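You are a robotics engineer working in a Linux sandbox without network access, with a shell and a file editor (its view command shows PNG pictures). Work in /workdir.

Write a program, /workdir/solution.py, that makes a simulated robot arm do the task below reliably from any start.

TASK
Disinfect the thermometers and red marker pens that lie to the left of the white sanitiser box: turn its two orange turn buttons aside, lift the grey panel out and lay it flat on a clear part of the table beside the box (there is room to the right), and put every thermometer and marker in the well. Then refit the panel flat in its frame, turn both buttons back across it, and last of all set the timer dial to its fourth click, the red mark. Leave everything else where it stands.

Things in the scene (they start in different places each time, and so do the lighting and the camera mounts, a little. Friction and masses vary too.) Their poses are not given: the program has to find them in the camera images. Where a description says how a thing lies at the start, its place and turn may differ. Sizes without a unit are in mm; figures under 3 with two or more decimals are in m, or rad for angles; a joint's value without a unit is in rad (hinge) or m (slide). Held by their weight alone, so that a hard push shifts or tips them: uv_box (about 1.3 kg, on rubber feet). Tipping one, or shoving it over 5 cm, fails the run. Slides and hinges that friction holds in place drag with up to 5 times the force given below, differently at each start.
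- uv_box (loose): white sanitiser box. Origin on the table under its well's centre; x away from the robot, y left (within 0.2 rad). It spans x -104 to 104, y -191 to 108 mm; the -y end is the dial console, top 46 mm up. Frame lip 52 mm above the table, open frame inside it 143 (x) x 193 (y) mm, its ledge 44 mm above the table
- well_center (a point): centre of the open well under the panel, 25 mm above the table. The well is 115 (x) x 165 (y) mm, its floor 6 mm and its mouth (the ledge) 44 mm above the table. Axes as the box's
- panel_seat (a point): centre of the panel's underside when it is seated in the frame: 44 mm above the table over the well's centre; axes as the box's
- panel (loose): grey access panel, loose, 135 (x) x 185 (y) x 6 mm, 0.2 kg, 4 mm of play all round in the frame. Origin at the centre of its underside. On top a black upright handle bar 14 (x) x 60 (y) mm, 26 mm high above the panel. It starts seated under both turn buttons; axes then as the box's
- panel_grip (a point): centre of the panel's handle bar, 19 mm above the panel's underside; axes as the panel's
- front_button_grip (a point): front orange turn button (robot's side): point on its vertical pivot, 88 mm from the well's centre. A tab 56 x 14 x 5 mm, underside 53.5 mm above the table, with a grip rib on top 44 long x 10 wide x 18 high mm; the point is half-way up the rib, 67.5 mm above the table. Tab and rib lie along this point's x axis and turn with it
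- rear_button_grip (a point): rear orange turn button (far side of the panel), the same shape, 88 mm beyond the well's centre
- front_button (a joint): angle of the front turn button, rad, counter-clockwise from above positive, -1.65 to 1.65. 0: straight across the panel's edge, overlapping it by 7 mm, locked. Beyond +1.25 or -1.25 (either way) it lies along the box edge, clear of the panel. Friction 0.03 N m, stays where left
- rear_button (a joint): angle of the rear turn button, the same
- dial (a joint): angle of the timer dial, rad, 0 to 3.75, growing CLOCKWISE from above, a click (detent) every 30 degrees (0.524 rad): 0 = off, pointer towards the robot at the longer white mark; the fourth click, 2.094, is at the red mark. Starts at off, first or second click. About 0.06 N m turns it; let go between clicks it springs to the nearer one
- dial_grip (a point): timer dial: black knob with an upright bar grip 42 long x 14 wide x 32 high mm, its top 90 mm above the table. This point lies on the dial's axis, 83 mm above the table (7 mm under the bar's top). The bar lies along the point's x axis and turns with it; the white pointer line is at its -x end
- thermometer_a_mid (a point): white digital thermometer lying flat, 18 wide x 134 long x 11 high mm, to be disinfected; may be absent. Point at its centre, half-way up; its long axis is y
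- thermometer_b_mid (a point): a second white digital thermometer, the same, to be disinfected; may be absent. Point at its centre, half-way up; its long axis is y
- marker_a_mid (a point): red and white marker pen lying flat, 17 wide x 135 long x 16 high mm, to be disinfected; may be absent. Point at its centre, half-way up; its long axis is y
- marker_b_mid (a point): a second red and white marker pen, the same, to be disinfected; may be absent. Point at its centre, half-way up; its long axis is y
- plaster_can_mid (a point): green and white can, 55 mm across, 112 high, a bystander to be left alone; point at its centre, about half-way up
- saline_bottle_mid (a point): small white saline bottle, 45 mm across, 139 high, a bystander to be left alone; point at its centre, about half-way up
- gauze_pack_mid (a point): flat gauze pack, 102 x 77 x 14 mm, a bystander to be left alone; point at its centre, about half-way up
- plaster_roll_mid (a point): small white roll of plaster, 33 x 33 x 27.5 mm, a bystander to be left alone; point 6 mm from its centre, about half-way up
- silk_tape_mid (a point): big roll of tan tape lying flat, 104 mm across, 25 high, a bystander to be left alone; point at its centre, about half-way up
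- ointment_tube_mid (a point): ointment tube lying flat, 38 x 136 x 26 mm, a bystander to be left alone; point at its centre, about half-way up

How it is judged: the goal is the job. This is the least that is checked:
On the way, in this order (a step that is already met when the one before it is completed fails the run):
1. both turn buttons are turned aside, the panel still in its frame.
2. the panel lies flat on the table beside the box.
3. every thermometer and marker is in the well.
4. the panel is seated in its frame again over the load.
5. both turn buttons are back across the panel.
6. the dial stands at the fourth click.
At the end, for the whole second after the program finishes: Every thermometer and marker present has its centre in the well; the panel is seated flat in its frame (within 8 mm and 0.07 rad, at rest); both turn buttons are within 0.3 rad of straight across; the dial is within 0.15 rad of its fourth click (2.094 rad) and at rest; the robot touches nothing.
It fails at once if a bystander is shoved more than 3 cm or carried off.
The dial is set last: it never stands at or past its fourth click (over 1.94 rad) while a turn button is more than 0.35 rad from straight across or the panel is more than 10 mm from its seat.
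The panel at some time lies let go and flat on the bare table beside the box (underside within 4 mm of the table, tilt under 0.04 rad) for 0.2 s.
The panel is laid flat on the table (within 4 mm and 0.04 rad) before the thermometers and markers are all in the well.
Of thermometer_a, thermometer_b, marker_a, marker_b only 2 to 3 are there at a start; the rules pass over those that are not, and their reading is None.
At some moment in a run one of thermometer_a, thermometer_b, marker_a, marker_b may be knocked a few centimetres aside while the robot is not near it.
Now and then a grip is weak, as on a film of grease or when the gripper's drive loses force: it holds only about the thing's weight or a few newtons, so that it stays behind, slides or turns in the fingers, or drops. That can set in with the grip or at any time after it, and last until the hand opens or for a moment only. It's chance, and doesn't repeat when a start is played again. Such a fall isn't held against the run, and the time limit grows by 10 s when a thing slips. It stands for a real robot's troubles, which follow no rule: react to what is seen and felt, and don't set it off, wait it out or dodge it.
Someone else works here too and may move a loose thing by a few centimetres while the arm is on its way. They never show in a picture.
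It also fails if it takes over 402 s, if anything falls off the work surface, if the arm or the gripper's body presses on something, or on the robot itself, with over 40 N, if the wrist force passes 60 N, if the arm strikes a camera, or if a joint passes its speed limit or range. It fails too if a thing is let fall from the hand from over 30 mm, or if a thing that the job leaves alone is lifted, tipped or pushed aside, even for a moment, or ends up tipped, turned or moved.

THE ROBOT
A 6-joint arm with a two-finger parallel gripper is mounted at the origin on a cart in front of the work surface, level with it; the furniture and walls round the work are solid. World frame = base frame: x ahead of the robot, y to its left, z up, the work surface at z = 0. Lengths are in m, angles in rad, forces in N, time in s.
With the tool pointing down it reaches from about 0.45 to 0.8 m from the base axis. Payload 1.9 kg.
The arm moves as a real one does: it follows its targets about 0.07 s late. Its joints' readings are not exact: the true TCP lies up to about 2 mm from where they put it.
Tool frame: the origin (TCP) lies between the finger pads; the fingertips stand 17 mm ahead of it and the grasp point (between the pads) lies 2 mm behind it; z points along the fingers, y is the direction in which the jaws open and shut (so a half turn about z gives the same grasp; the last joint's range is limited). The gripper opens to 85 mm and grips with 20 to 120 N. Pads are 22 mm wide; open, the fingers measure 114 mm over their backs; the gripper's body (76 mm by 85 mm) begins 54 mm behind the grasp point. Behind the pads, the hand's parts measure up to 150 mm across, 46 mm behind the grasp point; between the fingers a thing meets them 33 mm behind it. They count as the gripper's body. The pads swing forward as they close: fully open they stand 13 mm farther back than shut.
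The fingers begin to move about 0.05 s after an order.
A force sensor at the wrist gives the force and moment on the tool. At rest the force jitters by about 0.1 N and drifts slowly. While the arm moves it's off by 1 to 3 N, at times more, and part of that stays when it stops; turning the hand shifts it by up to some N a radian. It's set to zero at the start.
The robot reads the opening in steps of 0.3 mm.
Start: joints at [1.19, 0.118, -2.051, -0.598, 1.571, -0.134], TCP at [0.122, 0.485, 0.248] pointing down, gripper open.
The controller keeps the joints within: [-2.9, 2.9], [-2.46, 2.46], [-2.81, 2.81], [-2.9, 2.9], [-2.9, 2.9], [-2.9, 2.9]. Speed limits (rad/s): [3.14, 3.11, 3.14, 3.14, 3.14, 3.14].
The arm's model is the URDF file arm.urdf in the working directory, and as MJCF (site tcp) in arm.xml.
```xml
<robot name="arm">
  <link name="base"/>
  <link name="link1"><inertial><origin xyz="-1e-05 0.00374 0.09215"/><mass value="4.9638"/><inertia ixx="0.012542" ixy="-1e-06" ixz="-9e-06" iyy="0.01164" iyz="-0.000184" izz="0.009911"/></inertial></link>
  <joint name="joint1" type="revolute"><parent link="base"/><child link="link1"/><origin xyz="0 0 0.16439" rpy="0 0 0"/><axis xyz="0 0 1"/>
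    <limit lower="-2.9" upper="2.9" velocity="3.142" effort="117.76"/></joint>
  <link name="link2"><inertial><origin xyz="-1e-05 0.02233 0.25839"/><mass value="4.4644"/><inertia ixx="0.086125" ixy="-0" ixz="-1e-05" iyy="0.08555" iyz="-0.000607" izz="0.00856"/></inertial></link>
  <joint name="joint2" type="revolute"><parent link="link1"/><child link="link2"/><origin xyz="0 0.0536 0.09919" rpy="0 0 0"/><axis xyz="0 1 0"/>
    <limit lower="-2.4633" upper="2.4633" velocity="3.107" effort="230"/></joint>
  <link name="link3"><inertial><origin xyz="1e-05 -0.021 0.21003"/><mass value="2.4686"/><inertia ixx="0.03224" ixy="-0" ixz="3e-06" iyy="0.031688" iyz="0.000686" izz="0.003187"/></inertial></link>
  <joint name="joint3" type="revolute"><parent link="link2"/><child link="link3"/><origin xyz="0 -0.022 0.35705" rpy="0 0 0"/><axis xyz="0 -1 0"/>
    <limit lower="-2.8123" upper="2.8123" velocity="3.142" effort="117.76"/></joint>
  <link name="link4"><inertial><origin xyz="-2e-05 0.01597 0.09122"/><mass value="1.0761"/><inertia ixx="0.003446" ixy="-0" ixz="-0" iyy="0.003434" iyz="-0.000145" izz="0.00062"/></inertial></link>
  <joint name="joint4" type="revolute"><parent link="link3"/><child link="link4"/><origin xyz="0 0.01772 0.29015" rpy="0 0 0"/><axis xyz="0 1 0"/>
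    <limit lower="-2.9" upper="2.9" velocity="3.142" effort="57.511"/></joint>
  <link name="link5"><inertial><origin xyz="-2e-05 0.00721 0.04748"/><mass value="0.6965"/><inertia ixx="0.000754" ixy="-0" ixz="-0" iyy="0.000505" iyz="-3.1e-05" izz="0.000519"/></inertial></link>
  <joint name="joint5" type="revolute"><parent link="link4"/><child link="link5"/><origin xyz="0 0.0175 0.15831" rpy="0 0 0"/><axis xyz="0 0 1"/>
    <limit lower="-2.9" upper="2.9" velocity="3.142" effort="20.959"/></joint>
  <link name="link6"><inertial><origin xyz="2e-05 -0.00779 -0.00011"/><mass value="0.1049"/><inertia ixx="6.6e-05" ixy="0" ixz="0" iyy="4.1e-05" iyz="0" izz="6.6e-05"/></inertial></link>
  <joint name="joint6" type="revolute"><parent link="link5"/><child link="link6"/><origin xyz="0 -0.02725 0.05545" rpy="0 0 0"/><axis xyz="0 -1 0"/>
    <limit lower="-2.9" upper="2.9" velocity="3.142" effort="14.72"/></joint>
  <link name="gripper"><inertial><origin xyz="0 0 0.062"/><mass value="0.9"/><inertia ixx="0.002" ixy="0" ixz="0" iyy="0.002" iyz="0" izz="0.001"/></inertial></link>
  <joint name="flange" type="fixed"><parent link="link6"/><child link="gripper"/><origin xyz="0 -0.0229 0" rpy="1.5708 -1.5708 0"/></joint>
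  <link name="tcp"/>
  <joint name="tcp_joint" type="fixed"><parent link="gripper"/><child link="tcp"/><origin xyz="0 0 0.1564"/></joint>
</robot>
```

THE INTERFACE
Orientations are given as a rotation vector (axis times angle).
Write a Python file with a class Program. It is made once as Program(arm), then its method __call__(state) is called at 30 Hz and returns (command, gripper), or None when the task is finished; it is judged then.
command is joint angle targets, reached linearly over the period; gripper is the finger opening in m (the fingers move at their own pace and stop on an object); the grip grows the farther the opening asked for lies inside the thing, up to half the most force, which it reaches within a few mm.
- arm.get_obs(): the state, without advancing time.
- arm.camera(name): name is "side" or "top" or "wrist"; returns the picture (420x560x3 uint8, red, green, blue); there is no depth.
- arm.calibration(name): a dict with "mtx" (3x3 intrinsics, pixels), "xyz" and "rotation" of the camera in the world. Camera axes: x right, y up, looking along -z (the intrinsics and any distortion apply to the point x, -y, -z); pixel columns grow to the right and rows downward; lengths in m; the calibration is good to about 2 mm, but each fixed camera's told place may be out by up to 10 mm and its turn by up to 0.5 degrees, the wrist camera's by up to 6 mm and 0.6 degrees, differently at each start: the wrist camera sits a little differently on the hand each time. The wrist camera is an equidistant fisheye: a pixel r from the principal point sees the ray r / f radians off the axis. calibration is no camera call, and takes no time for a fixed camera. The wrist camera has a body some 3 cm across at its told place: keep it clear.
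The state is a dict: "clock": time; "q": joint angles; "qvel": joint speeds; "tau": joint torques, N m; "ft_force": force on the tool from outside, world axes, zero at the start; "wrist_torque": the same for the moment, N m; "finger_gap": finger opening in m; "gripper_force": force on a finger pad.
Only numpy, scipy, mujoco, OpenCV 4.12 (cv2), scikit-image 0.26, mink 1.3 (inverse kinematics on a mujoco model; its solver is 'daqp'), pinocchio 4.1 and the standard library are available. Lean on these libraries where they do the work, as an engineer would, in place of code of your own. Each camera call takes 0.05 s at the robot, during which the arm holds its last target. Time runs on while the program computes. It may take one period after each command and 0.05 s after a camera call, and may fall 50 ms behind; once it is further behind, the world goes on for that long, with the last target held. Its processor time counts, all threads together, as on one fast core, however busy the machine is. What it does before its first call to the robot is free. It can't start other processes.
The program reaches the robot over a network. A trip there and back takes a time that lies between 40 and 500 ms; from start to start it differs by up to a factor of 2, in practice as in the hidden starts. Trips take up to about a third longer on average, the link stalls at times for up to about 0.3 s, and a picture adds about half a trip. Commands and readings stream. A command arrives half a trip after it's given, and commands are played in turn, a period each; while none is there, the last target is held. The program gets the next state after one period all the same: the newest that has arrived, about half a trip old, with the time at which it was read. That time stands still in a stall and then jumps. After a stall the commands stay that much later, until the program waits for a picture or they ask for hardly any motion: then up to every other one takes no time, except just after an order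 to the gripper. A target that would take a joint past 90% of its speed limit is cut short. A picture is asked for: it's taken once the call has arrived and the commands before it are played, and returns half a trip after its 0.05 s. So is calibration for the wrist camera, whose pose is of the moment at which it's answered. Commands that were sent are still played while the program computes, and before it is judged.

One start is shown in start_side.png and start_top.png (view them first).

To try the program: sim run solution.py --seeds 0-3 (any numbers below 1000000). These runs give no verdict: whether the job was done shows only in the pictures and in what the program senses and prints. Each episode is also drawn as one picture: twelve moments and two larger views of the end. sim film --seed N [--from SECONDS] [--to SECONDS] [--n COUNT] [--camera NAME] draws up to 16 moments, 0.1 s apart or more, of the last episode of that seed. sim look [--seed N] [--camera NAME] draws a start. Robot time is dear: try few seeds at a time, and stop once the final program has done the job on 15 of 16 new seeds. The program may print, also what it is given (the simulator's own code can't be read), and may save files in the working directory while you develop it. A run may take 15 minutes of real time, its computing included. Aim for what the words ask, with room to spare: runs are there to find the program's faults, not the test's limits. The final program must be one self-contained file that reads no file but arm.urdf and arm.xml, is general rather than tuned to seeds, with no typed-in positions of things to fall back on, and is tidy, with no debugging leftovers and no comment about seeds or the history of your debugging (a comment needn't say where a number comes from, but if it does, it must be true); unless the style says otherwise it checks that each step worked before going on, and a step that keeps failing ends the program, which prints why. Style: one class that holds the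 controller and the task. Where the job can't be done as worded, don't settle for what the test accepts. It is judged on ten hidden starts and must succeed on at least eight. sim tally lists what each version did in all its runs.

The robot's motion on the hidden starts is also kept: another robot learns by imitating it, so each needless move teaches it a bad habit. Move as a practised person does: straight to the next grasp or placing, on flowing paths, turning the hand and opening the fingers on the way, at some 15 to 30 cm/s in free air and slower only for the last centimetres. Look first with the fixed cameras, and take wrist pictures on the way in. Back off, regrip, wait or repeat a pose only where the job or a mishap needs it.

View /workdir/start_side.png

View /workdir/start_top.png

```bash
cd /workdir; ls -la; cat arm.xml; sim --help; sim run --help; sim look --help; sim film --help; nproc
```

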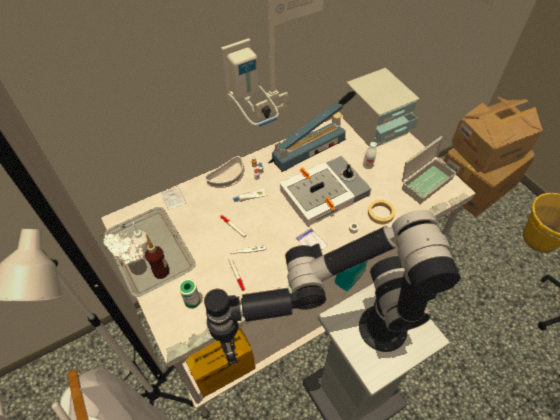

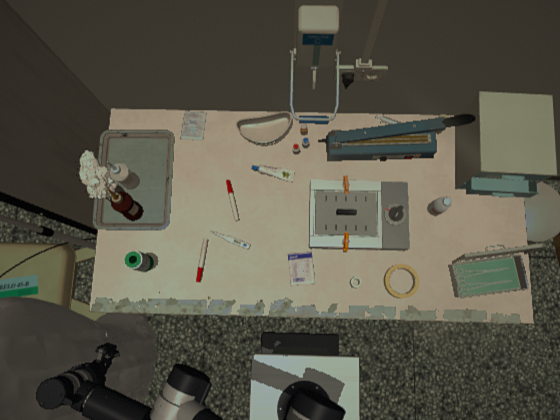

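```text
total 720
drwxr-xr-x  3 agent agent   4096 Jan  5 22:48 .
drwxr-xr-x 23 root  root    4096 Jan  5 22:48 ..
-rw-r--r--  1 agent agent   3038 Jan  1  1970 arm.urdf
-rw-r--r--  1 agent agent   2075 Jan  1  1970 arm.xml
drwxr-xr-x  2 agent agent   4096 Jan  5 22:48 pics
-rw-r--r--  1 agent agent 397754 Jan  1  1970 start_side.png
-rw-r--r--  1 agent agent 311371 Jan  1  1970 start_top.png
<mujoco model="arm">
  <compiler angle="radian" eulerseq="XYZ"/>
  <worldbody>
    <body name="link1" pos="0 0 0.16439" euler="0 0 0">
      <joint name="joint1" axis="0 0 1" range="-2.9 2.9" armature="2.7"/>
      <inertial pos="-1e-05 0.00374 0.09215" mass="4.9638" fullinertia="0.012542 0.01164 0.009911 -1e-06 -9e-06 -0.000184"/>
      <body name="link2" pos="0 0.0536 0.09919" euler="0 0 0">
        <joint name="joint2" axis="0 1 0" range="-2.4633 2.4633" armature="7.08"/>
        <inertial pos="-1e-05 0.02233 0.25839" mass="4.4644" fullinertia="0.086125 0.08555 0.00856 -0 -1e-05 -0.000607"/>
        <body name="link3" pos="0 -0.022 0.35705" euler="0 0 0">
          <joint name="joint3" axis="0 -1 0" range="-2.8123 2.8123" armature="2.45"/>
          <inertial pos="1e-05 -0.021 0.21003" mass="2.4686" fullinertia="0.03224 0.031688 0.003187 -0 3e-06 0.000686"/>
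          <body name="link4" pos="0 0.01772 0.29015" euler="0 0 0">
            <joint name="joint4" axis="0 1 0" range="-2.9 2.9" armature="0.511"/>
            <inertial pos="-2e-05 0.01597 0.09122" mass="1.0761" fullinertia="0.003446 0.003434 0.00062 -0 -0 -0.000145"/>
            <body name="link5" pos="0 0.0175 0.15831" euler="0 0 0">
              <joint name="joint5" axis="0 0 1" range="-2.9 2.9" armature="0.273"/>
              <inertial pos="-2e-05 0.00721 0.04748" mass="0.6965" fullinertia="0.000754 0.000505 0.000519 -0 -0 -3.1e-05"/>
              <body name="link6" pos="0 -0.02725 0.05545" euler="0 0 0">
                <joint name="joint6" axis="0 -1 0" range="-2.9 2.9" armature="0.228"/>
                <inertial pos="2e-05 -0.00779 -0.00011" mass="0.1049" fullinertia="6.6e-05 4.1e-05 6.6e-05 0 0 0"/>
                <body name="gripper" pos="0 -0.0229 0" euler="1.5708 -1.5708 0">
                  <inertial pos="0 0 0.062" mass="0.9" diaginertia="0.002 0.002 0.001"/>
                  <site name="tcp" pos="0 0 0.1564"/>
                </body>
              </body>
            </body>
          </body>
        </body>
      </body>
    </body>
  </worldbody>
</mujoco>usage: sim [-h] {run,look,film,tally} ...

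positional arguments:
  {run,look,film,tally}

options:
  -h, --help            show this help message and exit
usage: sim run [-h] [--seeds SEEDS] [--film] program

positional arguments:
  program

options:
  -h, --help     show this help message and exit
  --seeds SEEDS
  --film
usage: sim look [-h] [--seed SEED] [--camera CAMERA]

options:
  -h, --help       show this help message and exit
  --seed SEED
  --camera CAMERA
usage: sim film [-h] [--seed SEED] [--from START] [--to STOP] [--n N]
                [--camera CAMERA]

options:
  -h, --help       show this help message and exit
  --seed SEED
  --from START
  --to STOP
  --n N
  --camera CAMERA
4
```

```bash
cd /workdir; for s in 0 1 2; do sim look --seed $s --camera top; done; sim look --seed 0 --camera wrist; sim look --seed 0; ls -la pics; sim tally; python3 -c "
import cv2,glob
for f in glob.glob('pics/*'): print(f,cv2.imread(f).shape)"
```

```text
picture: /workdir/pics/look_1.png
picture: /workdir/pics/look_2.png
picture: /workdir/pics/look_3.png
picture: /workdir/pics/look_4.png
picture: /workdir/pics/look_5.png
total 1604
drwxr-xr-x 2 agent agent   4096 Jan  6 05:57 .
drwxr-xr-x 3 agent agent   4096 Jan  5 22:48 ..
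-rw-r--r-- 1 agent agent 312888 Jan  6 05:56 look_1.png
-rw-r--r-- 1 agent agent 320651 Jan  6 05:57 look_2.png
-rw-r--r-- 1 agent agent 327236 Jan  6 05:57 look_3.png
-rw-r--r-- 1 agent agent 274288 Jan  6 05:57 look_4.png
-rw-r--r-- 1 agent agent 390759 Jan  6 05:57 look_5.png
no runs yet
pics/look_5.png (420, 560, 3)
pics/look_4.png (420, 560, 3)
pics/look_3.png (420, 560, 3)
pics/look_1.png (420, 560, 3)
pics/look_2.png (420, 560, 3)
```

```bash
cd /workdir; mkdir -p dev; for s in 3 4 5 6 7; do sim look --seed $s --camera top; done; python3 -c "
import cv2,numpy as np
ims=[cv2.resize(cv2.imread(f'pics/look_{i}.png')[80:340,70:550],None,fx=2,fy=2,interpolation=cv2.INTER_CUBIC) for i in (1,2,3,6,7,8,9,10)]
cv2.imwrite('dev/m.png',np.vstack([np.hstack(ims[i:i+2]) for i in (0,2)]))
cv2.imwrite('dev/m2.png',np.vstack([np.hstack(ims[i:i+2]) for i in (4,6)]))"
```

View /workdir/dev/m.png

View /workdir/dev/m2.png

View /workdir/pics/look_4.png

```text
picture: /workdir/pics/look_6.png
picture: /workdir/pics/look_7.png
picture: /workdir/pics/look_8.png
picture: /workdir/pics/look_9.png
picture: /workdir/pics/look_10.png
```

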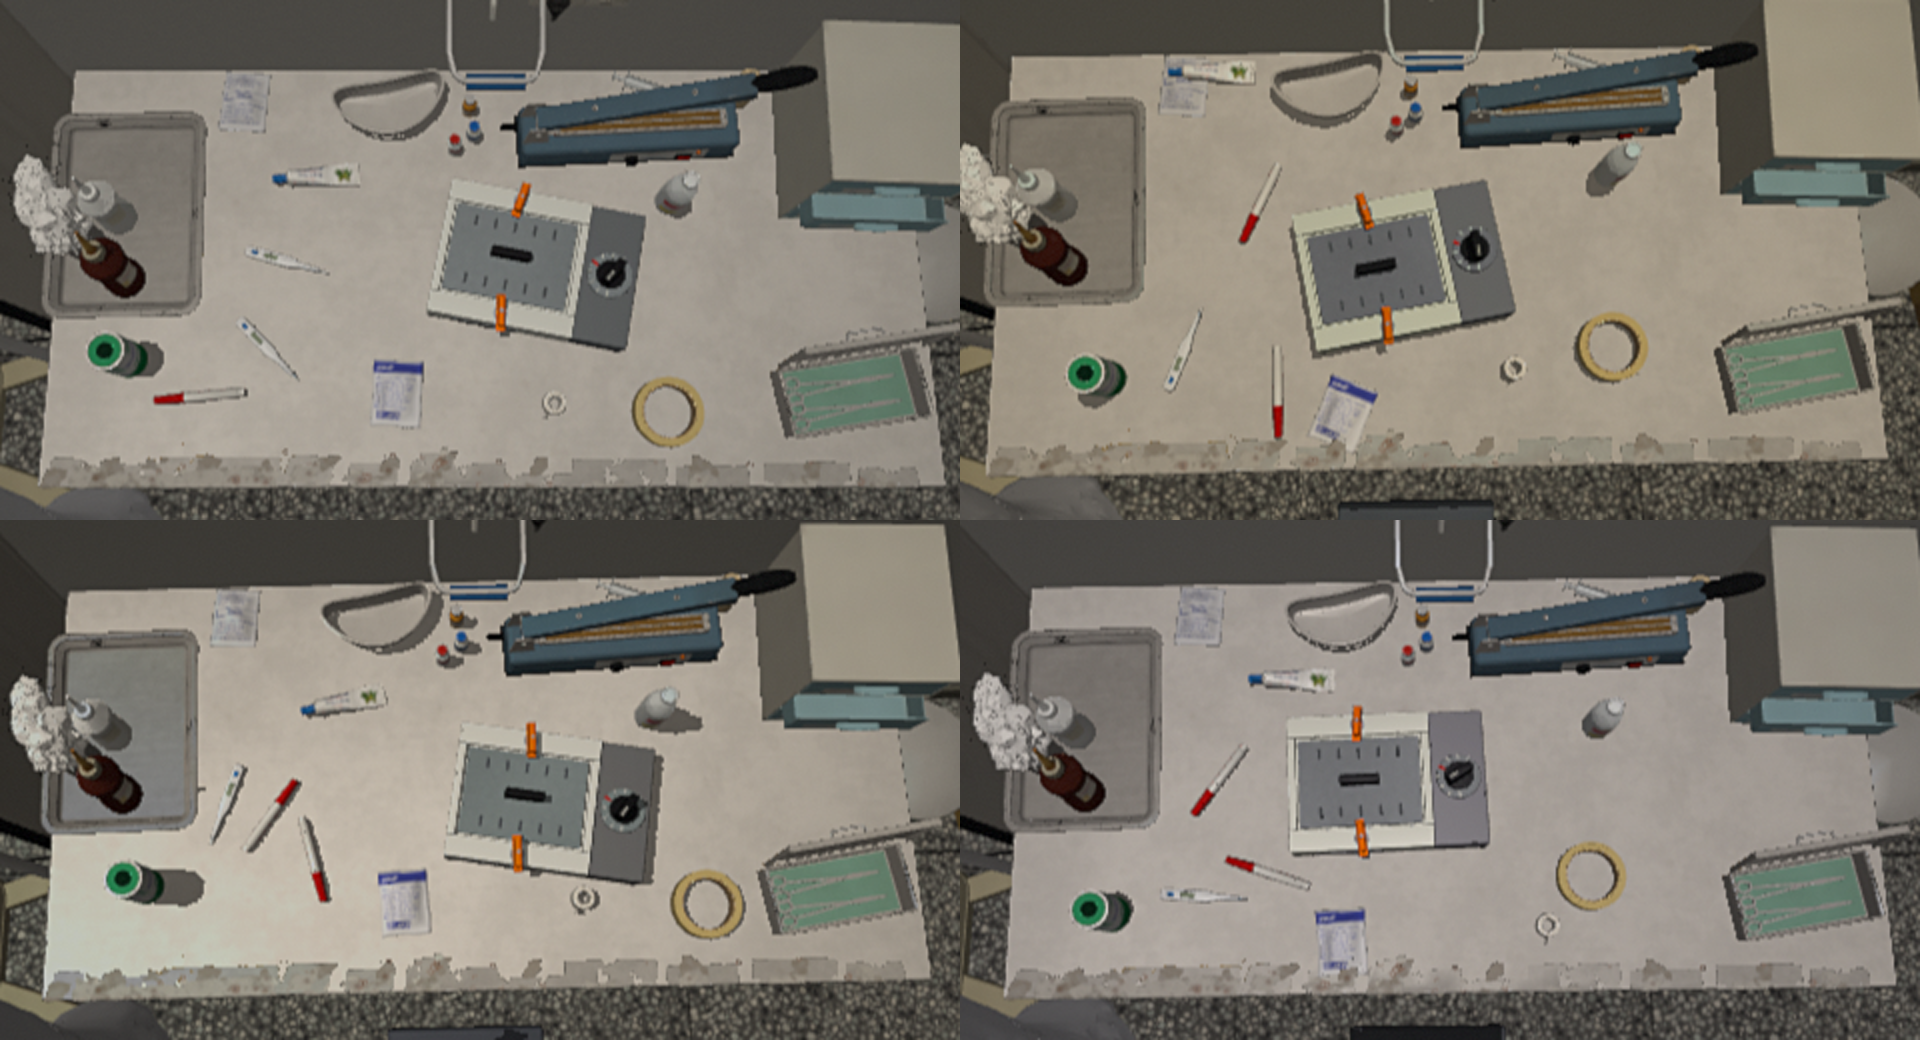

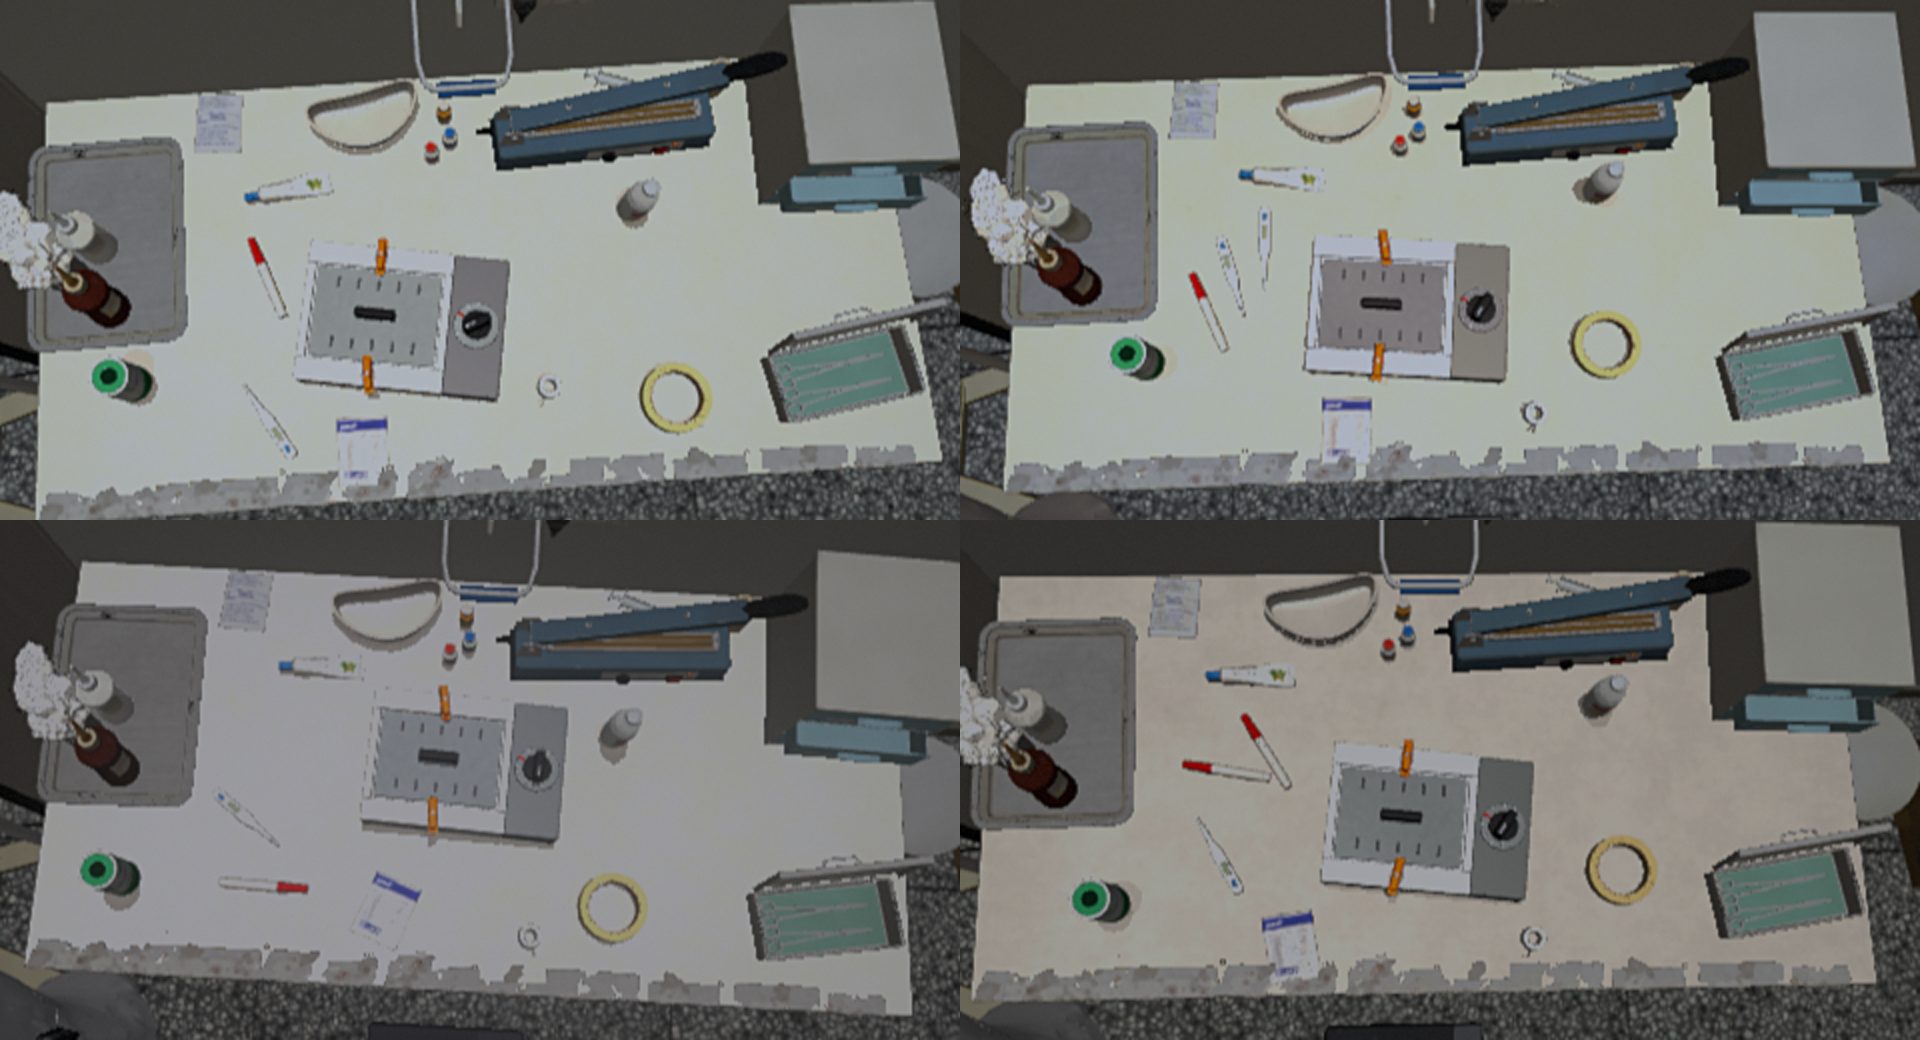

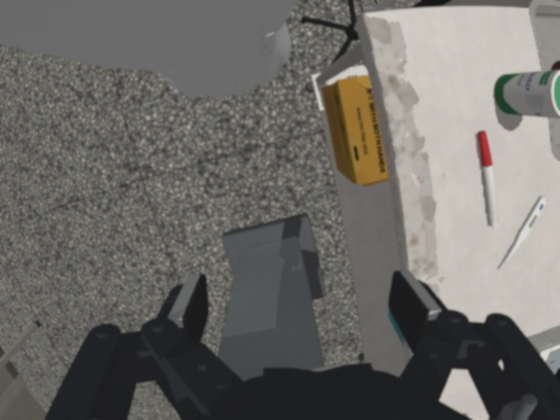

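```bash
cd /workdir; mkdir -p dev/d0; cat > dev/probe0.py <<'E'
import numpy as np, pickle, time, mujoco, glob
from scipy.spatial.transform import Rotation as R
class Program:
    def __init__(s, arm): s.arm=arm
    def __call__(s, st):
        a=s.arm; d={'st':st}
        print(st)
        for c in ('top','side','wrist'):
            d[c]=(a.camera(c),a.calibration(c)); print(c,d[c][1],a.get_obs()['clock'])
        m=mujoco.MjModel.from_xml_path('arm.xml'); D=mujoco.MjData(m); D.qpos[:]=st['q']; mujoco.mj_kinematics(m,D)
        p=D.site_xpos[0]; Rm=D.site_xmat[0].reshape(3,3); c=d['wrist'][1]
        print(p,Rm); print('mount',Rm.T@(c['xyz']-p), Rm.T@R.from_rotvec(c['rotation']).as_matrix())
        pickle.dump(d,open('dev/d0/%d.pkl'%time.time_ns(),'wb'))
E
time sim run dev/probe0.py --seeds 0-1; ls dev/d0 pics; sim tally
```

```text
seed 0: ran (2.44 s)
  peaks (forces smoothed over 0.04 s; joint_speed as a share of its limit): {'wrist_N': 0.02, 'joint_speed': 0.0}
  printed:
    {'clock': 0.0, 'q': array([ 1.18999747,  0.11820485, -2.05137578, -0.59755959,  1.57080017,
           -0.13400672]), 'qvel': array([ 1.60845514e-03, -9.65158217e-04, -3.11780400e-03, -1.07937014e-03,
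           -2.73343154e-03,  2.05292623e-05]), 'tau': array([ 1.01218058e-02, -1.86297149e+01,  1.83382149e+01, -4.39839211e+00,
           -2.99804323e-03,  4.86302993e-03]), 'ft_force': array([0., 0., 0.]), 'wrist_torque': array([-6.94845687e-05, -9.77670080e-04,  5.91402799e-04]), 'gripper_force': 0.0, 'finger_gap': 0.085492}
    top {'mtx': array([[450.10890352,   0.        , 284.42236597],
           [  0.        , 450.10890352, 216.01274773],
           [  0.        ,   0.        ,   1.        ]]), 'xyz': array([0.29276607, 0.08414003, 1.36463962]), 'rotation': array([ 0.16606047, -0.1684116 , -1.57131944])} 0.2167
    side {'mtx': array([[463.28214469,   0.        , 282.20554973],
           [  0.        , 463.28214469, 207.65379102],
           [  0.        ,   0.        ,   1.        ]]), 'xyz': array([-0.34492825,  0.59250265,  1.47000362]), 'rotation': array([ 0.38555896, -0.66898912, -2.04651269])} 0.55
    wrist {'mtx': array([[325.1922621 ,   0.        , 275.34843129],
           [  0.        , 325.1922621 , 210.3879026 ],
           [  0.        ,   0.        ,   1.        ]]), 'xyz': array([0.13076348, 0.5581264 , 0.37393063]), 'rotation': array([-0.2905136 ,  0.03593754, -0.2454748 ])} 1.0667
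    [0.12204344 0.48464057 0.24778708] [[ 2.44297838e-01  9.69700135e-01 -4.62302471e-04]
     [ 9.69699487e-01 -2.44298216e-01 -1.13465430e-03]
     [-1.21321410e-03 -1.71100877e-04 -9.99999249e-01]]
    mount [ 0.07323642 -0.00951821 -0.12623087] [[-4.19026484e-04  9.58022168e-01  2.86693827e-01]
     [ 9.99999859e-01  4.94951970e-04 -1.92360381e-04]
     [-3.26185184e-04  2.86693706e-01 -9.58022240e-01]]
seed 1: ran (2.87 s)
  peaks (forces smoothed over 0.04 s; joint_speed as a share of its limit): {'wrist_N': 0.02, 'joint_speed': 0.0}
  printed:
    {'clock': 0.0, 'q': array([ 1.19000054,  0.11820766, -2.05138005, -0.59756264,  1.57080103,
           -0.13399861]), 'qvel': array([-0.00070141,  0.00066314, -0.00262515,  0.0001718 ,  0.0036942 ,
            0.00293505]), 'tau': array([ 1.27432771e-02, -1.86455669e+01,  1.83441980e+01, -4.39659685e+00,
            1.03603912e-02,  1.12849177e-02]), 'ft_force': array([0., 0., 0.]), 'wrist_torque': array([0.01133175, 0.00755407, 0.00426993]), 'gripper_force': 0.0, 'finger_gap': 0.085492}
    top {'mtx': array([[450.10890352,   0.        , 284.42236597],
           [  0.        , 450.10890352, 216.01274773],
           [  0.        ,   0.        ,   1.        ]]), 'xyz': array([0.28759519, 0.07495937, 1.35697988]), 'rotation': array([ 0.14673964, -0.15038422, -1.58442674])} 0.3
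    side {'mtx': array([[463.28214469,   0.        , 282.20554973],
           [  0.        , 463.28214469, 207.65379102],
           [  0.        ,   0.        ,   1.        ]]), 'xyz': array([-0.32723435,  0.59707845,  1.49368688]), 'rotation': array([ 0.36646464, -0.66582861, -2.06147581])} 0.725
    wrist {'mtx': array([[325.1922621 ,   0.        , 275.34843129],
           [  0.        , 325.1922621 , 210.3879026 ],
           [  0.        ,   0.        ,   1.        ]]), 'xyz': array([0.13076666, 0.55812525, 0.37393143]), 'rotation': array([-0.2905137 ,  0.03593772, -0.24547417])} 1.4333
    [0.12204142 0.48464009 0.2477844 ] [[ 2.44302728e-01  9.69698902e-01 -4.64602603e-04]
     [ 9.69698250e-01 -2.44303109e-01 -1.13807916e-03]
     [-1.21709797e-03 -1.72488487e-04 -9.99999244e-01]]
    mount [ 0.0732365  -0.00951355 -0.12623462] [[-4.13390248e-04  9.58023249e-01  2.86690223e-01]
     [ 9.99999861e-01  4.89877192e-04 -1.95066118e-04]
     [-3.27320878e-04  2.86690103e-01 -9.58023318e-01]]
2 run
dev/d0:
1799215616192363593.pkl
1799215616654000033.pkl

pics:
look_1.png
look_10.png
look_2.png
look_3.png
look_4.png
look_5.png
look_6.png
look_7.png
look_8.png
look_9.png
version 1, dev/probe0.py: 2 runs, on seeds 0-1; peak wrist force 0 N, highest fall 0 mm, largest shift of a thing to be left alone 0 mm
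The program as it stands hasn't run.

real	0m6.474s
user	0m0.027s
sys	0m0.010s
```

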